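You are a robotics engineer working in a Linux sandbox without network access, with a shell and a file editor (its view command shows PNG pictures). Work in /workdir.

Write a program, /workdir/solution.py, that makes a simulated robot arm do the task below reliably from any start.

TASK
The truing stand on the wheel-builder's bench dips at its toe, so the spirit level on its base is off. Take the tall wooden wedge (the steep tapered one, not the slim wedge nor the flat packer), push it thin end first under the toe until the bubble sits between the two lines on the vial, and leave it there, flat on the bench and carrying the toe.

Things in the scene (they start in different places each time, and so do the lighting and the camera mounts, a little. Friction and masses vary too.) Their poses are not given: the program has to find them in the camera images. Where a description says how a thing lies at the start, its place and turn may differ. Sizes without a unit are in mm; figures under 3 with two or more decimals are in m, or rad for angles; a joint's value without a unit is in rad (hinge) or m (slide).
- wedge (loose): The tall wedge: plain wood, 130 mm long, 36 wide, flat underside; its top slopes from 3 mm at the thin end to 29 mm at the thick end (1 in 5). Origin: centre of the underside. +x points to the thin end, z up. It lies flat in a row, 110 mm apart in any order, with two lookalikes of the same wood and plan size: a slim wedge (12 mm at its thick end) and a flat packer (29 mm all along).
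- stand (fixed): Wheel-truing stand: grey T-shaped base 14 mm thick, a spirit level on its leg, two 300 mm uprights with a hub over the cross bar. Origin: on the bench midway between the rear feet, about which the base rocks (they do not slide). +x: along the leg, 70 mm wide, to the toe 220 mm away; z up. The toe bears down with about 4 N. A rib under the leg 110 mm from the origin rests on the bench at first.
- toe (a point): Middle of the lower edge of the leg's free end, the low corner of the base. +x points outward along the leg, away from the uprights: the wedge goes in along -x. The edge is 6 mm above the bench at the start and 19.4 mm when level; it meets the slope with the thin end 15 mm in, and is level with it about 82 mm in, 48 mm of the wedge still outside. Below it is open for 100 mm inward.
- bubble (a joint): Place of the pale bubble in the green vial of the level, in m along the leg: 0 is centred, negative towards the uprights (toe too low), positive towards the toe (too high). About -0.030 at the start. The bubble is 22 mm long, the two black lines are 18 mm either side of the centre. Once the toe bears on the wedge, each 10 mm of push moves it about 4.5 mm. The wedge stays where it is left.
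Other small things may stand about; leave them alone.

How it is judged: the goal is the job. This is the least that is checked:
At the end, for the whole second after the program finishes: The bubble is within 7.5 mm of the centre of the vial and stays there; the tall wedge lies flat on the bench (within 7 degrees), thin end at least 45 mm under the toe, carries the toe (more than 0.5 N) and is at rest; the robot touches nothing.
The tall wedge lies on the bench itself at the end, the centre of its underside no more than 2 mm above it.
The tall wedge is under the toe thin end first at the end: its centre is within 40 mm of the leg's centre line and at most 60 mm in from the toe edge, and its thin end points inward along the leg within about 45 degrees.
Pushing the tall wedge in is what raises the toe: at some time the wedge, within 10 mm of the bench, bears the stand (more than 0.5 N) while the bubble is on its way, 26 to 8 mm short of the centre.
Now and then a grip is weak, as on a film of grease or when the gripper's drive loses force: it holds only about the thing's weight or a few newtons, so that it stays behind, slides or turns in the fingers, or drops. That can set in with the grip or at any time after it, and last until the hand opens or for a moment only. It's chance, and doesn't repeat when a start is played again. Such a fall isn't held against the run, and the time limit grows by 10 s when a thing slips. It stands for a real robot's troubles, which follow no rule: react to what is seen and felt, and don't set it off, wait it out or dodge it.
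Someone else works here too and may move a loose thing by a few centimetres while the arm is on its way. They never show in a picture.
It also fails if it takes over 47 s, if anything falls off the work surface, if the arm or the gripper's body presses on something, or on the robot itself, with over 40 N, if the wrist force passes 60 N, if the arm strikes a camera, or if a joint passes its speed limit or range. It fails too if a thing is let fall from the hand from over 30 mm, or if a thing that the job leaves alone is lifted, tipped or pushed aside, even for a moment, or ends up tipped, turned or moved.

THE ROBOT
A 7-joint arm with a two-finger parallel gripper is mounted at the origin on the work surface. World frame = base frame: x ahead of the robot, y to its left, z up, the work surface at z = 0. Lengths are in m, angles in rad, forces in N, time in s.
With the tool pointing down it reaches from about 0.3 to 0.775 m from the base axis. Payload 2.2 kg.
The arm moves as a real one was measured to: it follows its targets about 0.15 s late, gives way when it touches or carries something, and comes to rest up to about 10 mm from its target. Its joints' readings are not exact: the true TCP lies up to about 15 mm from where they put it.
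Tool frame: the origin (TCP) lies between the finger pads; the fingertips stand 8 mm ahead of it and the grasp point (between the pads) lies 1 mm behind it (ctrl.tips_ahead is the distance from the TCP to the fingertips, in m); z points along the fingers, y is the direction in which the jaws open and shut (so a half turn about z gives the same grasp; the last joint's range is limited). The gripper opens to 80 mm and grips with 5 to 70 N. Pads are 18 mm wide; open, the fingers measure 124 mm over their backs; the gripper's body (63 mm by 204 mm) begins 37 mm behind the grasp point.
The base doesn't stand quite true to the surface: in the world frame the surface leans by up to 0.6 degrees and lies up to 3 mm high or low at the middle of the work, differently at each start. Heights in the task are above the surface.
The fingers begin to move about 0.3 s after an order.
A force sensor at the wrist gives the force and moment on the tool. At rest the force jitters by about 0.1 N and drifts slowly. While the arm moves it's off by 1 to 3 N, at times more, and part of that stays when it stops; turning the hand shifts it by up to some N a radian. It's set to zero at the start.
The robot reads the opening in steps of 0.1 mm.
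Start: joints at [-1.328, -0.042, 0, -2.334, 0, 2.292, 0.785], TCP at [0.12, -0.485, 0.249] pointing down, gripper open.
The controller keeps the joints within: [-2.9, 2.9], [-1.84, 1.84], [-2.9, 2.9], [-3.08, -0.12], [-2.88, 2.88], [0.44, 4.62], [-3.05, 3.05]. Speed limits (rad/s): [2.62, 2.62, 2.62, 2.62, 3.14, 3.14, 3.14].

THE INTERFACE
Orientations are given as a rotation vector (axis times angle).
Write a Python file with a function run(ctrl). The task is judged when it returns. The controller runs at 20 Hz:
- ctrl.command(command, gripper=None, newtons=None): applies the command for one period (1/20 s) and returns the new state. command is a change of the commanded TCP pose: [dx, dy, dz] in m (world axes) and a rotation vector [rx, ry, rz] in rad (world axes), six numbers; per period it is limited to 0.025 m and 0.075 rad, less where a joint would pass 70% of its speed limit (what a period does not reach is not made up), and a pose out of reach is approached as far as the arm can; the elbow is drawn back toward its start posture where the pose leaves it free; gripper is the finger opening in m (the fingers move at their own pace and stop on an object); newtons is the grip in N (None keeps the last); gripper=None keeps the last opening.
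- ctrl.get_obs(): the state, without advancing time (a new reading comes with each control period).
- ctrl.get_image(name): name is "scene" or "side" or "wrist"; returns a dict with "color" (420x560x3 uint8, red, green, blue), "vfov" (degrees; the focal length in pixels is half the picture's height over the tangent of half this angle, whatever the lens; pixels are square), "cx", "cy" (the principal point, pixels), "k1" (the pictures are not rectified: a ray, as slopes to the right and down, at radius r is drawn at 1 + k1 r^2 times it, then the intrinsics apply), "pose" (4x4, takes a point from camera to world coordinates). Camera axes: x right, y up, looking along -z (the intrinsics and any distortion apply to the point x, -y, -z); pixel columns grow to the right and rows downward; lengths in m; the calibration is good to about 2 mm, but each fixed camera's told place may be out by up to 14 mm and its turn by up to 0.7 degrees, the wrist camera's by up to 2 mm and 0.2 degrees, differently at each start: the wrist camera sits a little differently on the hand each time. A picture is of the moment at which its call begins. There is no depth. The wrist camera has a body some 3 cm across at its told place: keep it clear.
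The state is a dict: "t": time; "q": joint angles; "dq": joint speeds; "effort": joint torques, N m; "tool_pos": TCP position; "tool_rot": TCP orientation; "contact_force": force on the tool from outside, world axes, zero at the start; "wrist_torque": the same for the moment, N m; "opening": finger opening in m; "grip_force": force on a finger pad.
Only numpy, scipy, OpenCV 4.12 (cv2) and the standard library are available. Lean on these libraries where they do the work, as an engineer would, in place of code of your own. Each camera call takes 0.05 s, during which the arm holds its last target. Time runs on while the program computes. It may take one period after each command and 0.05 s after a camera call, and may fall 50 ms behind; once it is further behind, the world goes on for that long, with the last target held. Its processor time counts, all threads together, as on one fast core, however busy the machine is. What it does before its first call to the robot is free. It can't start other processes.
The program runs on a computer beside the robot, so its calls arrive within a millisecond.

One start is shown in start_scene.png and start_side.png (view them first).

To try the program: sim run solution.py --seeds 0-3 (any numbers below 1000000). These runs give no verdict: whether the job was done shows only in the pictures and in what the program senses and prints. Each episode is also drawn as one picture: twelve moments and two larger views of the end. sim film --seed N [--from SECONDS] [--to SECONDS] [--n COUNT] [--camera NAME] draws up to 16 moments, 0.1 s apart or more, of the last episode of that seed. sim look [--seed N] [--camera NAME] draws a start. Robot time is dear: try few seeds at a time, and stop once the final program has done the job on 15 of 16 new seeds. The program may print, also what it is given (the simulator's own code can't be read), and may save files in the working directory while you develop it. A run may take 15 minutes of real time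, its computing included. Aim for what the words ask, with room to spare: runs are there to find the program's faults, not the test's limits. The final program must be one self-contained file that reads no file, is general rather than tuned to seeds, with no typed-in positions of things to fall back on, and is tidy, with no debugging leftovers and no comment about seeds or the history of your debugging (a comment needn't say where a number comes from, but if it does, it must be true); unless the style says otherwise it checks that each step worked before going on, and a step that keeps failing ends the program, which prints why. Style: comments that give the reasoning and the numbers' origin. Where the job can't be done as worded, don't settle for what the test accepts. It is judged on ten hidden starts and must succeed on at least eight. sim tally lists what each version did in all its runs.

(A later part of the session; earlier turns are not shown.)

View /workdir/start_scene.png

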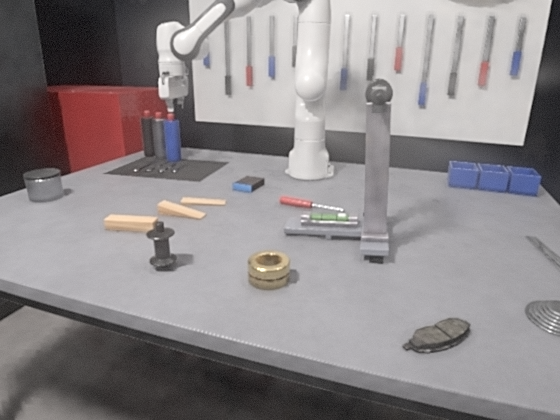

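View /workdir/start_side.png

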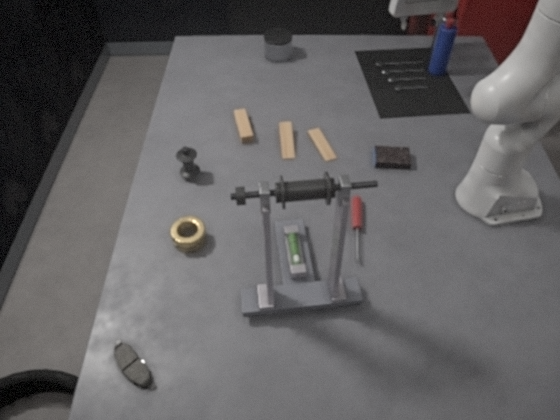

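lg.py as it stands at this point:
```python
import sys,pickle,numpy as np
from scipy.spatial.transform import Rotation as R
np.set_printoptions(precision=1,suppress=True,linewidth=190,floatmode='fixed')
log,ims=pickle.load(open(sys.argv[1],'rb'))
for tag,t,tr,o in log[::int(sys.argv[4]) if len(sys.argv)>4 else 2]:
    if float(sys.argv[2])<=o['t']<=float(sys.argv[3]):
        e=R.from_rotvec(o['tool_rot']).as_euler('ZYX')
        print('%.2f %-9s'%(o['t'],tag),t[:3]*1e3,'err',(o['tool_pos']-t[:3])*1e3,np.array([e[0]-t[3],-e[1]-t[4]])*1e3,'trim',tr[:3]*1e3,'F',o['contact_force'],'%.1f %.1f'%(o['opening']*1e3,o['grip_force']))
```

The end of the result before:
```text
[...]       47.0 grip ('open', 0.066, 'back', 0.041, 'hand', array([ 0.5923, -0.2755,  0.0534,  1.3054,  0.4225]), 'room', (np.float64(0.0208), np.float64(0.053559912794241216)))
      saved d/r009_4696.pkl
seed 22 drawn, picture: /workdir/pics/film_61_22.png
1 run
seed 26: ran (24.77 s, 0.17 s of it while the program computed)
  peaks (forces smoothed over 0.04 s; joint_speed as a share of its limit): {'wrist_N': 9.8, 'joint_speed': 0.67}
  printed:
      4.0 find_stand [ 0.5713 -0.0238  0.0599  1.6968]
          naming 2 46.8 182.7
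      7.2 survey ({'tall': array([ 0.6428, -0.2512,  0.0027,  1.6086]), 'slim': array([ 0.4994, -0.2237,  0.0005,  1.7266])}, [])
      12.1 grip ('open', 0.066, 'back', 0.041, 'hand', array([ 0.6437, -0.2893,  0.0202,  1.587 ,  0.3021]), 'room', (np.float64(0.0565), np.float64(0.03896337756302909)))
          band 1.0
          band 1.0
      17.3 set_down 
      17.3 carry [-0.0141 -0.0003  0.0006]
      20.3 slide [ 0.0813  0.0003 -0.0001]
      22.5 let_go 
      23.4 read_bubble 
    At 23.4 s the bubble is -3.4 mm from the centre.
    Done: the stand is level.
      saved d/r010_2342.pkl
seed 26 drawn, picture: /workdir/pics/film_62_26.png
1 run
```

```bash
cd /workdir; cat >> lg.py <<'E'
if len(sys.argv)>5:
    np.set_printoptions(precision=2)
    for tag,t,tr,o in log[::int(sys.argv[4])]:
        if float(sys.argv[2])<=o['t']<=float(sys.argv[3]): print('%.2f'%o['t'],o['q'],o['dq'])
E
python3 lg.py d/r009* 0 12 4 1; python3 lg.py d/r008* 11.5 19.5 3; sim film --seed 5 --from 12.5 --to 18.5 --n 9 --camera wrist
```

View /workdir/pics/film_61_22.png

```text
0.10 find_stand [ 120.2 -484.3  248.5] err [-0.2 -0.2  0.1] [-1.5 -0.1] trim [0.0 0.0 0.0] F [-0.1 -0.1  0.1] 80.5 0.0
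0.30 find_stand [ 124.8 -478.9  247.4] err [-4.3 -5.2  0.9] [-35.4  -4.1] trim [ 0.0  0.1 -0.0] F [-0.9  0.1  0.3] 80.5 0.0
0.50 find_stand [ 135.5 -466.4  244.9] err [ -7.8 -11.9  -0.7] [-83.8 -21.4] trim [0.0 0.1 0.0] F [ 1.8 -0.9  1.4] 80.5 0.0
0.70 find_stand [ 151.8 -447.2  241.0] err [-10.8 -18.2  -1.9] [-124.8  -41.4] trim [0.0 0.0 0.0] F [ 0.1 -0.8 -1.2] 80.5 0.0
0.90 find_stand [ 173.4 -421.8  235.9] err [-14.4 -23.1  -0.9] [-159.8  -49.9] trim [0.0 0.0 0.0] F [-1.6 -0.7 -0.4] 80.5 0.0
1.10 find_stand [ 199.6 -391.1  229.7] err [-17.3 -26.5  -0.1] [-189.9  -56.0] trim [0.0 0.0 0.0] F [ 1.0 -0.3  0.4] 80.5 0.0
1.30 find_stand [ 229.6 -355.9  222.6] err [-19.6 -29.1   0.3] [-216.5  -59.1] trim [0.0 0.0 0.0] F [1.2 1.1 0.0] 80.5 0.0
1.50 find_stand [ 262.6 -317.3  214.8] err [-21.6 -30.6   0.9] [-237.5  -59.3] trim [0.0 0.0 0.0] F [ 0.7 -1.2 -0.6] 80.5 0.0
1.70 find_stand [ 297.4 -276.3  206.5] err [-23.4 -31.1   1.8] [-251.9  -56.8] trim [0.0 0.0 0.0] F [1.1 2.4 1.5] 80.5 0.0
1.90 find_stand [ 333.3 -234.3  198.1] err [-25.2 -30.7   3.3] [-259.3  -51.7] trim [0.0 0.0 0.0] F [-0.1  1.7  0.4] 80.5 0.0
2.10 find_stand [ 368.9 -192.4  189.6] err [-28.3 -28.2   8.7] [-258.8  -42.7] trim [0.0 0.0 0.0] F [ 0.5  0.3 -1.6] 80.5 0.0
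2.30 find_stand [ 403.4 -151.9  181.4] err [-32.5 -25.3  10.3] [-251.0  -37.5] trim [0.0 0.0 0.0] F [0.2 0.7 0.1] 80.5 0.0
2.50 find_stand [ 435.7 -114.1  173.8] err [-31.3 -25.0  11.0] [-236.4  -34.2] trim [0.0 0.0 0.0] F [-0.1 -1.1  1.4] 80.5 0.0
2.70 find_stand [464.8 -79.9 166.9] err [-27.1 -24.5   9.3] [-214.9  -36.7] trim [0.0 0.0 0.0] F [ 0.9 -0.0 -1.8] 80.5 0.0
2.90 find_stand [489.9 -50.4 160.9] err [-23.1 -21.2   7.4] [-189.5  -36.6] trim [0.0 0.0 0.0] F [ 1.3  1.3 -0.1] 80.5 0.0
3.10 find_stand [510.3 -26.6 156.1] err [-18.4 -16.1   6.8] [-163.4  -23.6] trim [0.0 0.0 0.0] F [ 0.5 -0.2 -0.5] 80.5 0.0
3.30 find_stand [525.3  -9.0 152.6] err [-13.7 -11.1   5.5] [-129.3  -15.1] trim [0.0 0.0 0.0] F [ 1.6  1.4 -1.4] 80.5 0.0
3.50 find_stand [534.4   1.8 150.4] err [-8.8 -6.6  3.6] [-89.7 -11.4] trim [0.0 0.0 0.0] F [ 0.9 -0.4 -0.7] 80.5 0.0
3.70 find_stand [537.5   5.4 149.7] err [-3.7 -1.9  1.6] [-41.0  -6.3] trim [ 1.9 -0.3 -1.4] F [ 0.3  0.6 -1.1] 80.5 0.0
3.90 find_stand [537.5   5.4 149.7] err [ 0.9  0.4 -0.1] [4.2 1.8] trim [ 1.8 -0.4 -1.5] F [ 0.3  1.0 -0.0] 80.5 0.0
4.15 survey    [541.5  -4.3 151.1] err [-2.5  9.4 -2.6] [11.1  3.9] trim [ 0.1 -0.6 -0.3] F [0.6 0.5 0.3] 80.5 0.0
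4.35 survey    [558.2 -45.3 157.0] err [-14.1  34.0  -4.5] [18.0 -6.4] trim [ 0.4 -0.3 -0.4] F [ 0.7  0.4 -0.1] 80.5 0.0
4.55 survey    [ 584.9 -110.5  166.4] err [-23.3  49.4  -2.2] [ 22.6 -19.9] trim [ 0.3 -0.2 -0.3] F [0.8 2.9 0.3] 80.5 0.0
4.75 survey    [ 616.1 -187.0  177.5] err [-29.2  54.0  -1.5] [ 21.1 -26.3] trim [ 0.2 -0.1 -0.2] F [-0.6  1.8  0.5] 80.5 0.0
4.95 survey    [ 645.8 -259.7  188.0] err [-29.8  51.1  -0.3] [ 16.6 -28.5] trim [ 0.1 -0.1 -0.1] F [ 0.9  1.1 -0.7] 80.5 0.0
5.15 survey    [ 668.1 -314.1  195.8] err [-24.9  39.1   1.4] [  9.0 -24.4] trim [ 0.1 -0.1 -0.1] F [-0.6 -1.9 -0.6] 80.5 0.0
5.35 survey    [ 678.5 -339.5  199.5] err [-21.0  23.0  -8.4] [5.8 4.6] trim [ 0.1 -0.0 -0.1] F [ 0.9 -0.9 -0.3] 80.5 0.0
5.55 survey    [ 678.9 -340.6  199.7] err [-15.1  12.2 -27.6] [ 1.4 42.0] trim [15.7 -9.5 17.4] F [1.8 0.1 2.2] 80.5 0.0
5.75 survey    [ 678.9 -340.6  199.7] err [ 6.3  2.0 -9.1] [8.1 5.5] trim [ 17.1 -17.1  40.1] F [ 2.7  0.3 -1.4] 80.5 0.0
5.95 survey    [ 678.9 -340.6  199.7] err [ 1.7 -7.7 41.9] [  4.9 -13.9] trim [ 6.4 -5.2 -4.2] F [-0.4 -0.0  6.2] 80.5 0.0
6.15 survey    [ 678.9 -340.6  199.7] err [ -1.2  -0.9 -19.7] [ 0.3 18.1] trim [10.6 -4.0 -2.3] F [-0.9  0.7 -4.5] 80.5 0.0
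6.35 survey    [ 678.9 -340.6  199.7] err [ 7.5 -1.9 -7.0] [  6.6 -18.1] trim [ 7.8 -6.1 26.0] F [-0.2 -1.2  0.3] 80.5 0.0
6.60 survey    [ 651.5 -343.1  199.7] err [29.9  0.9 23.0] [  4.6 -22.7] trim [ 4.2 -4.0  6.8] F [1.5 0.8 3.4] 80.5 0.0
6.80 survey    [ 582.1 -349.3  199.7] err [ 80.3 -12.2   0.6] [-20.6  -8.1] trim [ 3.6 -2.9  6.4] F [-0.2  0.2 -1.1] 80.5 0.0
7.00 survey    [ 569.3 -350.4  199.7] err [ 62.4 -46.2   7.7] [-27.3   8.6] trim [-21.6  16.1   2.2] F [-1.0 -2.4  0.9] 80.5 0.0
7.20 survey    [ 569.3 -350.4  199.7] err [ 60.0 -41.3   9.0] [-7.4 35.5] trim [-54.2  47.7  -5.4] F [-0.0 -0.4  0.0] 80.5 0.0
7.40 survey    [ 569.3 -350.4  199.7] err [ 64.3 -33.3   8.0] [ 3.5 21.4] trim [-56.8  42.4 -10.1] F [1.0 1.3 0.0] 80.5 0.0
7.60 survey    [ 569.3 -350.4  199.7] err [ 61.9 -40.0   7.7] [-3.1 11.5] trim [-56.2  43.6 -14.0] F [-0.1  0.1  0.3] 80.5 0.0
7.80 survey    [ 569.3 -350.4  199.7] err [ 63.2 -40.7   4.9] [-3.9 15.9] trim [-56.4  45.5 -17.3] F [0.2 0.8 0.3] 80.5 0.0
8.31 grip      [ 566.0 -344.3  192.1] err [ 67.6 -46.5   9.1] [15.1 14.7] trim [-57.0  45.2 -17.0] F [0.1 0.1 0.3] 80.5 0.0
8.51 grip      [ 544.2 -305.0  143.2] err [ 94.3 -84.8  47.4] [123.1  16.8] trim [-20.3  19.5 -11.8] F [ 0.1 -0.3  1.2] 80.5 0.0
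8.71 grip      [ 522.4 -265.6   94.3] err [ 126.2 -110.2   52.7] [146.0  43.7] trim [-12.0  12.0  -7.7] F [-0.0  1.2  1.7] 67.3 0.0
8.91 grip      [ 519.0 -259.5   86.8] err [ 138.7 -101.5   14.8] [64.0 63.5] trim [-80.5  65.4 -16.5] F [-0.8  0.7 -1.9] 66.0 0.0
9.11 grip      [ 519.0 -259.5   86.8] err [ 150.5 -107.0   12.6] [-3.6 41.8] trim [-97.8  77.1 -23.2] F [ 0.8 -0.8  0.6] 66.0 0.0
9.36 grip      [ 521.5 -260.9   82.6] err [ 147.4 -103.5    9.4] [-7.8 36.1] trim [-100.2   77.9  -21.7] F [ 0.5  0.0 -0.7] 66.0 0.0
9.56 grip      [ 521.5 -260.9   74.2] err [ 148.4 -104.1   16.5] [-8.8 34.6] trim [-99.2  77.0 -20.7] F [0.2 0.3 0.5] 66.0 0.0
9.81 grip      [ 522.1 -261.4   65.8] err [ 148.9 -104.3   16.7] [-13.9  33.8] trim [-99.5  77.4 -20.7] F [ 0.0 -0.2  0.5] 66.0 0.0
10.06 grip      [ 522.1 -261.4   57.4] err [ 149.1 -104.1   15.0] [-16.5  34.3] trim [-99.6  77.0 -20.7] F [0.9 0.1 0.1] 66.0 0.0
10.26 grip      [ 520.8 -260.3   49.0] err [ 149.3 -105.1   17.9] [-17.8  35.6] trim [-99.3  77.1 -20.7] F [0.4 0.7 0.1] 66.0 0.0
10.51 grip      [ 520.6 -260.2   41.4] err [ 148.7 -104.5   14.9] [-19.7  36.0] trim [-99.3  77.3 -20.7] F [ 0.4  0.3 -0.2] 66.0 0.0
10.71 grip      [ 520.6 -260.2   39.5] err [ 149.0 -104.4   12.2] [-17.6  34.8] trim [-99.4  77.2 -20.7] F [ 0.2  0.1 -0.3] 66.0 0.0
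10.96 let_go    [ 520.6 -260.2   42.8] err [ 149.1 -104.6    7.3] [-16.4  34.3] trim [-99.5  77.3 -30.4] F [0.1 0.0 0.5] 66.0 0.0
11.16 let_go    [ 520.6 -260.2   56.5] err [ 149.0 -104.4  -10.6] [-16.2  34.5] trim [-99.4  77.2 -27.2] F [ 0.5  0.4 -0.3] 66.0 0.0
11.36 let_go    [ 520.6 -260.2   74.5] err [ 155.0 -106.2  -13.6] [-1.7 23.5] trim [-101.1   77.6  -24.2] F [0.1 0.6 0.5] 66.0 0.0
11.56 let_go    [ 520.6 -260.2   88.2] err [ 155.0 -106.1   -6.4] [ 7.9 22.0] trim [-102.8   78.1  -26.2] F [ 1.0 -0.2 -0.6] 66.0 0.0
11.76 let_go    [ 520.6 -260.2   91.7] err [ 153.3 -106.7   -1.2] [ 4.6 24.7] trim [-102.1   78.2  -26.2] F [ 0.7 -0.2  0.2] 66.0 0.0
11.96 survey    [ 538.8 -271.4  136.2] err [135.6 -95.8 -42.5] [-114.3   24.9] trim [-32.5  28.8 -20.4] F [ 0.4  0.6 -0.5] 66.0 0.0
0.10 [-1.33 -0.04  0.00 -2.34 -0.00  2.29  0.79] [ 0.00  0.00 -0.00 -0.00  0.00  0.00 -0.00]
0.30 [-1.33 -0.04  0.00 -2.34 -0.00  2.29  0.79] [ 0.00  0.00  0.03 -0.02  0.00 -0.00  0.00]
0.50 [-1.32 -0.04  0.01 -2.35 -0.00  2.29  0.77] [ 0.07 -0.01  0.06 -0.08 -0.00  0.00 -0.17]
0.70 [-1.30 -0.05  0.03 -2.37  0.00  2.30  0.72] [ 0.12 -0.13  0.08 -0.21  0.00  0.10 -0.33]
0.90 [-1.27 -0.09  0.04 -2.43  0.00  2.33  0.64] [ 0.19 -0.21  0.10 -0.32  0.00  0.17 -0.46]
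1.10 [-1.22 -0.13  0.06 -2.50  0.01  2.37  0.53] [ 0.28 -0.22  0.11 -0.36  0.11  0.21 -0.63]
1.30 [-1.16 -0.18  0.08 -2.57  0.04  2.41  0.39] [ 0.38 -0.20  0.09 -0.35  0.18  0.22 -0.75]
1.50 [-1.07 -0.21  0.10 -2.64  0.08  2.45  0.23] [ 0.49 -0.15  0.07 -0.30  0.24  0.21 -0.85]
1.70 [-0.96 -0.24  0.11 -2.69  0.14  2.49  0.06] [ 0.58 -0.06  0.05 -0.20  0.29  0.19 -0.92]
1.90 [-0.84 -0.24  0.12 -2.72  0.20  2.53 -0.13] [ 0.63  0.00  0.03 -0.09  0.33  0.13 -0.97]
2.10 [-0.72 -0.24  0.12 -2.72  0.26  2.55 -0.33] [ 0.62  0.07  0.03 -0.00  0.33  0.08 -0.99]
2.30 [-0.60 -0.20  0.13 -2.71  0.32  2.56 -0.53] [ 0.54  0.27  0.04  0.19  0.27  0.01 -0.98]
2.50 [-0.50 -0.13  0.14 -2.66  0.37  2.56 -0.72] [ 0.41  0.40  0.09  0.34  0.17 -0.00 -0.90]
2.70 [-0.43 -0.05  0.16 -2.58  0.39  2.56 -0.89] [ 0.30  0.44  0.12  0.40  0.03 -0.03 -0.76]
2.90 [-0.38  0.04  0.19 -2.50  0.39  2.53 -1.03] [ 0.20  0.40  0.11  0.45 -0.00 -0.20 -0.65]
3.10 [-0.35  0.11  0.21 -2.41  0.39  2.49 -1.14] [ 0.15  0.36  0.09  0.43 -0.01 -0.22 -0.54]
3.30 [-0.32  0.18  0.22 -2.33  0.37  2.44 -1.23] [ 0.12  0.30  0.05  0.37 -0.13 -0.20 -0.35]
3.50 [-0.30  0.23  0.23 -2.26  0.35  2.41 -1.29] [ 0.09  0.21  0.02  0.27 -0.11 -0.16 -0.23]
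3.70 [-0.29  0.27  0.23 -2.22  0.33  2.38 -1.33] [ 0.04  0.15 -0.00  0.22 -0.13 -0.22 -0.20]
3.90 [-0.28  0.29  0.23 -2.18  0.31  2.34 -1.36] [ 0.00  0.08  0.00  0.10 -0.03 -0.08 -0.05]
4.15 [-0.28  0.30  0.23 -2.18  0.31  2.34 -1.36] [-0.00 -0.00 -0.03  0.00  0.00 -0.00  0.00]
4.35 [-0.28  0.30  0.20 -2.16  0.30  2.33 -1.36] [-0.01  0.02 -0.27  0.21 -0.03 -0.12 -0.10]
4.55 [-0.31  0.32  0.14 -2.08  0.29  2.29 -1.40] [-0.26  0.24 -0.28  0.59 -0.08 -0.33 -0.20]
4.75 [-0.37  0.40  0.09 -1.93  0.28  2.20 -1.43] [-0.33  0.50 -0.23  0.98 -0.09 -0.49 -0.17]
4.95 [-0.44  0.52  0.06 -1.70  0.26  2.09 -1.46] [-0.31  0.70 -0.14  1.30 -0.07 -0.63 -0.07]
5.15 [-0.50  0.67  0.04 -1.41  0.25  1.95 -1.46] [-0.26  0.82 -0.04  1.49 -0.06 -0.72 -0.00]
5.35 [-0.54  0.84  0.04 -1.13  0.24  1.80 -1.46] [-0.14  0.87 -0.00  1.27 -0.05 -0.73 -0.00]
5.55 [-0.55  1.00  0.04 -0.89  0.22  1.66 -1.45] [ 0.00  0.77  0.09  1.08 -0.13 -0.83  0.16]
5.75 [-0.55  1.11  0.06 -0.65  0.20  1.58 -1.42] [-0.01  0.18 -0.08  1.35  0.01 -0.40  0.14]
5.95 [-0.55  1.16  0.05 -0.44  0.20  1.44 -1.40] [-0.00  0.56 -0.00  0.75  0.01 -0.62  0.05]
6.15 [-0.55  1.31  0.05 -0.30  0.20  1.41 -1.40] [ 0.07  0.70  0.00  0.62 -0.00 -0.00  0.00]
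6.35 [-0.54  1.36  0.05 -0.19  0.20  1.41 -1.38] [-0.00 -0.12  0.00  0.50 -0.00 -0.12  0.10]
6.60 [-0.54  1.34  0.05 -0.15  0.20  1.36 -1.37] [-0.03  0.11 -0.01 -0.04  0.00 -0.20  0.00]
6.80 [-0.57  1.36  0.03 -0.16  0.20  1.34 -1.39] [-0.29 -0.01 -0.13  0.00 -0.00 -0.20 -0.25]
7.00 [-0.63  1.36  0.01 -0.14  0.22  1.29 -1.44] [-0.19 -0.00 -0.02  0.07  0.14 -0.16 -0.15]
7.20 [-0.63  1.36 -0.01 -0.13  0.25  1.26 -1.46] [ 0.12  0.00 -0.20  0.00  0.19 -0.07 -0.03]
7.40 [-0.61  1.36 -0.04 -0.13  0.27  1.26 -1.46] [ 0.03 -0.00 -0.12 -0.00  0.00 -0.00  0.00]
7.60 [-0.62  1.36 -0.05 -0.13  0.27  1.27 -1.46] [-0.04  0.00 -0.00 -0.01  0.06  0.08 -0.01]
7.80 [-0.62  1.37 -0.05 -0.13  0.28  1.28 -1.46] [ 0.01  0.03 -0.00 -0.00  0.01  0.02  0.00]
8.31 [-0.62  1.37 -0.05 -0.13  0.28  1.28 -1.46] [-0.00 -0.00 -0.00  0.00  0.00  0.00  0.00]
8.51 [-0.61  1.38 -0.06 -0.15  0.29  1.31 -1.45] [ 0.06  0.01 -0.00 -0.37  0.02  0.46  0.19]
8.71 [-0.60  1.43 -0.06 -0.18  0.31  1.37 -1.35] [ 0.11  0.42  0.00 -0.00  0.19  0.34  0.61]
8.91 [-0.58  1.49 -0.06 -0.18  0.34  1.43 -1.26] [ 0.03  0.17 -0.06  0.04  0.15  0.26  0.35]
9.11 [-0.57  1.50 -0.11 -0.17  0.41  1.49 -1.19] [ 0.04  0.01 -0.26  0.01  0.23  0.12  0.15]
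9.36 [-0.56  1.51 -0.15 -0.17  0.43  1.49 -1.19] [ 0.01  0.05 -0.08  0.00  0.07  0.00 -0.00]
9.56 [-0.56  1.52 -0.15 -0.17  0.44  1.50 -1.19] [-0.00 -0.00 -0.01 -0.03  0.00  0.06  0.00]
9.81 [-0.56  1.52 -0.15 -0.19  0.44  1.52 -1.19] [ 0.02  0.00 -0.00 -0.11  0.00  0.11 -0.00]
10.06 [-0.56  1.52 -0.15 -0.22  0.44  1.55 -1.19] [ 0.01  0.00 -0.00 -0.09 -0.00  0.08 -0.03]
10.26 [-0.56  1.52 -0.15 -0.23  0.44  1.55 -1.19] [-0.00  0.04  0.00 -0.00  0.00  0.00 -0.01]
10.51 [-0.56  1.53 -0.15 -0.23  0.44  1.56 -1.20] [ 0.00  0.05  0.00  0.00  0.00  0.06 -0.01]
10.71 [-0.56  1.54 -0.15 -0.23  0.44  1.57 -1.20] [ 0.00  0.02 -0.00  0.00 -0.00  0.03 -0.01]
10.96 [-0.56  1.54 -0.15 -0.23  0.44  1.58 -1.20] [ 0.01  0.00  0.00 -0.07 -0.00  0.07 -0.02]
11.16 [-0.56  1.54 -0.15 -0.24  0.44  1.59 -1.21] [ 0.00  0.00 -0.00  0.05  0.01  0.00  0.00]
11.36 [-0.56  1.54 -0.15 -0.21  0.44  1.58 -1.21] [ 0.00 -0.05 -0.02  0.18 -0.00 -0.10  0.00]
11.56 [-0.56  1.53 -0.16 -0.18  0.44  1.54 -1.20] [-0.03 -0.07 -0.00  0.09 -0.00 -0.20  0.04]
11.76 [-0.56  1.52 -0.16 -0.17  0.44  1.52 -1.20] [-0.00 -0.00 -0.00  0.03  0.01 -0.03  0.02]
11.96 [-0.56  1.51 -0.16 -0.17  0.44  1.52 -1.20] [ 0.00 -0.19  0.05 -0.22 -0.05  0.00 -0.04]
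11.57 grip      [ 644.9 -241.6   14.6] err [ 1.0 -0.5  4.0] [ 0.5 -0.6] trim [ 5.8 -3.3  0.9] F [ 0.6 -1.1 -0.2] 35.8 40.0
11.82 carry     [ 645.9 -242.1   18.9] err [-0.0 -0.0 -0.3] [0.5 0.1] trim [ 4.9 -2.7 -3.2] F [ 0.2 -1.1 -0.5] 35.7 39.8
11.97 carry     [ 645.9 -242.1   22.9] err [ 0.0 -0.0 -4.3] [ 1.2 -0.0] trim [ 4.9 -2.7 -3.1] F [ 0.0 -1.0 -0.8] 35.7 39.8
12.12 carry     [ 645.9 -242.1   31.3] err [  1.4  -0.5 -11.3] [ 3.1 -0.7] trim [ 4.6 -2.6 -2.1] F [ 0.8 -0.7 -0.8] 35.7 39.8
12.27 carry     [ 645.9 -242.1   42.9] err [  5.3  -2.0 -18.0] [ 6.0 -1.6] trim [ 2.1 -1.8  1.3] F [ 1.1 -0.2 -0.9] 35.7 39.8
12.42 carry     [ 645.9 -242.1   56.1] err [  9.1  -3.8 -18.8] [10.8 -3.7] trim [-2.7  0.2  5.1] F [ 1.2 -1.1 -0.5] 35.7 39.8
12.57 carry     [ 645.9 -242.1   69.4] err [  8.0  -3.2 -13.8] [10.9  0.2] trim [-7.5  2.3  5.0] F [ 0.7 -1.2 -1.4] 35.7 39.8
12.72 carry     [ 645.9 -242.1   81.0] err [  3.2  -1.1 -10.0] [6.4 2.7] trim [-8.6  2.5  2.8] F [ 0.5 -0.3 -0.4] 35.7 39.8
12.87 carry     [ 645.9 -242.1   89.4] err [ 0.3  0.1 -9.1] [3.2 1.1] trim [-7.3  1.9  2.6] F [ 0.2 -0.6 -0.9] 35.7 39.8
13.02 carry     [ 645.9 -242.1   93.4] err [ 0.4  0.1 -6.1] [ 2.2 -0.5] trim [-6.7  1.5  4.2] F [-0.4 -1.3 -0.8] 35.7 39.8
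13.22 carry     [ 646.1 -240.8   93.6] err [ 0.1 -1.4  0.0] [1.2 0.0] trim [-7.0  1.6  4.3] F [-0.1 -1.1 -1.0] 35.7 39.8
13.37 carry     [ 647.2 -233.8   93.6] err [-1.6 -7.2 -0.3] [-1.0  2.2] trim [-6.8  1.6  3.7] F [ 0.0 -1.1 -0.9] 35.7 39.8
13.52 carry     [ 648.3 -221.0   93.6] err [ -2.3 -12.8  -1.7] [-2.8 10.4] trim [-6.0  1.8  4.7] F [-0.2 -2.0 -0.7] 35.7 39.8
13.67 carry     [ 648.3 -203.0   93.6] err [ -0.3 -16.9  -1.1] [-3.6 19.0] trim [-5.0  1.4  3.7] F [-0.5 -2.0 -1.3] 35.9 7.7
13.82 carry     [ 645.7 -180.6   93.6] err [  2.7 -19.5  -0.7] [-1.4 25.1] trim [-3.7  1.0  2.6] F [ 0.1 -1.6 -1.0] 35.7 40.0
13.97 carry     [ 639.5 -154.8   93.6] err [  8.1 -22.8  -2.7] [ 1.6 26.2] trim [-2.7  0.7  1.9] F [ 1.0 -1.4 -0.4] 35.7 40.0
14.12 carry     [ 629.2 -127.1   93.6] err [ 14.4 -24.9  -5.0] [ 5.4 24.5] trim [-2.0  0.5  1.4] F [-1.1 -0.1  0.3] 35.7 40.0
14.27 carry     [615.2 -98.9  93.6] err [ 19.8 -25.3  -6.2] [10.3 20.2] trim [-1.4  0.4  1.0] F [ 0.5 -1.0 -1.8] 35.7 40.0
14.42 carry     [598.8 -72.0  93.6] err [ 22.9 -24.1  -6.8] [15.3 14.8] trim [-1.1  0.3  0.7] F [ 2.2 -1.0 -0.6] 35.7 40.0
14.57 carry     [581.8 -48.2  93.6] err [ 23.3 -20.9  -7.2] [17.6 13.6] trim [-0.8  0.2  0.5] F [ 1.2 -1.3 -0.5] 35.7 40.0
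14.72 carry     [566.6 -29.0  93.6] err [ 20.7 -16.4  -7.3] [18.9 12.5] trim [-0.6  0.2  0.4] F [ 1.1  0.6 -0.6] 35.7 40.0
14.87 carry     [555.4 -15.8  93.6] err [ 15.4 -11.1  -6.9] [19.8 10.5] trim [-2.5 -0.9  3.4] F [ 0.1 -1.1 -0.7] 35.7 40.0
15.02 carry     [549.9  -9.7  93.6] err [ 8.4 -6.0 -4.9] [12.4  5.8] trim [-4.6 -1.5  7.1] F [ 0.8  0.7 -0.5] 35.7 40.0
15.22 set_down  [549.6  -9.2  93.6] err [-2.4 -2.1  2.0] [ 1.5 -3.8] trim [-3.0 -0.5  5.9] F [-1.4 -1.0 -0.5] 35.7 40.0
15.37 set_down  [549.6  -9.2  89.8] err [-3.7 -2.1  7.4] [ 0.7 -5.2] trim [-0.1  1.1  4.0] F [ 0.1 -1.1 -1.3] 35.7 40.0
15.52 set_down  [549.6  -9.2  78.4] err [-4.3 -1.2 17.4] [ 0.7 -4.4] trim [1.7 1.8 4.4] F [-0.2 -1.1 -1.2] 35.7 40.0
15.67 set_down  [549.6  -9.2  67.0] err [-5.9  0.3 19.9] [-3.0 -3.3] trim [4.5 1.4 4.4] F [ 0.1 -1.9 -1.0] 35.7 40.0
15.82 set_down  [549.6  -9.2  55.6] err [-4.5  0.6 18.8] [-9.6 -2.4] trim [7.0 0.7 4.4] F [ 0.4 -1.6 -1.3] 35.7 40.0
15.97 set_down  [549.6  -9.2  44.2] err [-1.5  0.3 18.4] [-15.9   0.2] trim [7.2 0.5 4.4] F [-0.6 -1.2 -1.0] 35.7 40.0
16.12 set_down  [549.6  -9.2  33.3] err [-0.6  0.3 17.8] [-13.0   2.2] trim [6.6 0.5 4.4] F [ 0.3 -1.4 -0.4] 35.7 40.0
16.27 set_down  [549.6  -9.2  26.0] err [-1.0  0.3 14.2] [-7.8  2.8] trim [6.9 0.4 4.4] F [ 0.5 -1.4 -0.9] 35.7 40.0
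16.42 set_down  [549.6  -9.2  22.3] err [-0.3  0.4 10.3] [-5.1  3.2] trim [7.3 0.2 4.4] F [-0.4 -1.9  1.7] 35.7 40.0
16.57 set_down  [549.6  -9.2  19.9] err [ 2.0  0.2 12.2] [-1.4  3.9] trim [6.2 0.1 4.4] F [ 0.2 -0.9  2.2] 35.7 40.0
16.72 set_down  [549.6  -9.2  17.5] err [ 1.9  0.2 14.1] [-1.8  3.8] trim [ 4.8 -0.0  4.4] F [ 0.4 -1.4  3.9] 35.7 40.0
16.87 set_down  [549.6  -9.2  15.1] err [ 1.6  0.1 15.3] [-2.6  3.7] trim [ 4.1 -0.0  4.4] F [ 0.3 -1.7  4.1] 35.7 40.0
17.02 let_go    [550.6  -9.1  29.0] err [-0.3  0.0 -0.9] [-0.6 -0.0] trim [0.0 0.0 0.0] F [ 0.5 -1.2  4.7] 35.7 40.0
17.17 let_go    [550.6  -9.1  29.0] err [ 0.0 -0.1 -1.1] [-0.7 -0.0] trim [0.0 0.0 0.0] F [ 0.2 -1.1  2.8] 35.7 40.0
17.32 let_go    [550.6  -9.1  29.0] err [ 0.1 -0.1 -1.0] [-0.8 -0.1] trim [0.0 0.0 0.0] F [-0.1 -1.1 -0.4] 37.9 0.0
17.47 let_go    [550.6  -9.1  29.0] err [ 0.1 -0.1 -1.0] [-0.8 -0.0] trim [0.0 0.0 0.0] F [-0.2 -0.9 -0.6] 51.5 0.0
17.62 let_go    [550.6  -9.1  29.0] err [ 0.1 -0.1 -1.0] [-0.7 -0.0] trim [0.0 0.0 0.0] F [-0.2 -0.9 -0.5] 64.4 0.0
17.77 let_go    [550.6  -9.1  29.0] err [ 0.1 -0.1 -1.0] [-0.7 -0.0] trim [0.0 0.0 0.0] F [ 0.1 -0.9 -0.6] 65.9 0.0
17.92 let_go    [550.6  -9.1  30.2] err [ 0.1 -0.1 -2.3] [-0.7 -0.0] trim [-0.1  0.1  0.7] F [ 0.1 -1.1 -0.3] 66.0 0.0
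18.07 let_go    [550.6  -9.1  36.7] err [ 0.2 -0.1 -8.7] [-0.7 -0.1] trim [-0.1  0.1  1.4] F [ 0.2 -1.1 -0.4] 66.0 0.0
18.22 let_go    [550.6  -9.1  47.5] err [  2.3  -0.8 -15.8] [ 1.4 -1.4] trim [-0.7  0.4  4.0] F [-0.8 -1.6 -0.8] 66.0 0.0
18.37 let_go    [550.6  -9.1  60.6] err [  5.6  -1.2 -16.8] [ 8.9 -1.1] trim [-3.7  1.2  6.6] F [-0.7 -0.7  0.0] 66.0 0.0
18.52 let_go    [550.6  -9.1  73.8] err [  5.7  -0.1 -12.9] [14.2  1.5] trim [-7.3  1.4  6.0] F [ 1.4 -2.5 -0.9] 66.0 0.0
18.67 let_go    [550.6  -9.1  84.6] err [ 1.8  0.8 -9.3] [10.6 -0.3] trim [-8.2  0.7  4.2] F [ 0.4 -1.2 -1.0] 66.0 0.0
18.82 let_go    [550.6  -9.1  91.0] err [-1.1  0.1 -6.4] [ 6.1 -3.8] trim [-6.6  0.4  4.0] F [ 0.2 -0.4 -0.1] 66.0 0.0
18.97 let_go    [550.6  -9.1  92.3] err [-0.9 -0.8 -1.8] [ 3.3 -3.7] trim [-5.6  0.7  4.4] F [ 0.1 -0.7  0.1] 66.0 0.0
19.12 survey    [557.1 -17.1 119.2] err [ -7.3   7.0 -26.4] [ 0.2 -5.3] trim [-5.1  1.0  3.7] F [-0.2 -0.6 -1.5] 66.0 0.0
19.27 survey    [570.0 -33.1 173.0] err [-11.7  16.3 -61.0] [-2.7 -9.1] trim [-3.8  0.6  2.7] F [ 1.2 -0.8 -2.7] 66.0 0.0
19.42 survey    [576.5 -41.2 199.9] err [  0.5   7.6 -31.0] [-0.5 -1.3] trim [-2.8  0.4  2.0] F [ 1.1 -2.7  2.2] 66.0 0.0
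picture: /workdir/pics/part_1_5.png
```

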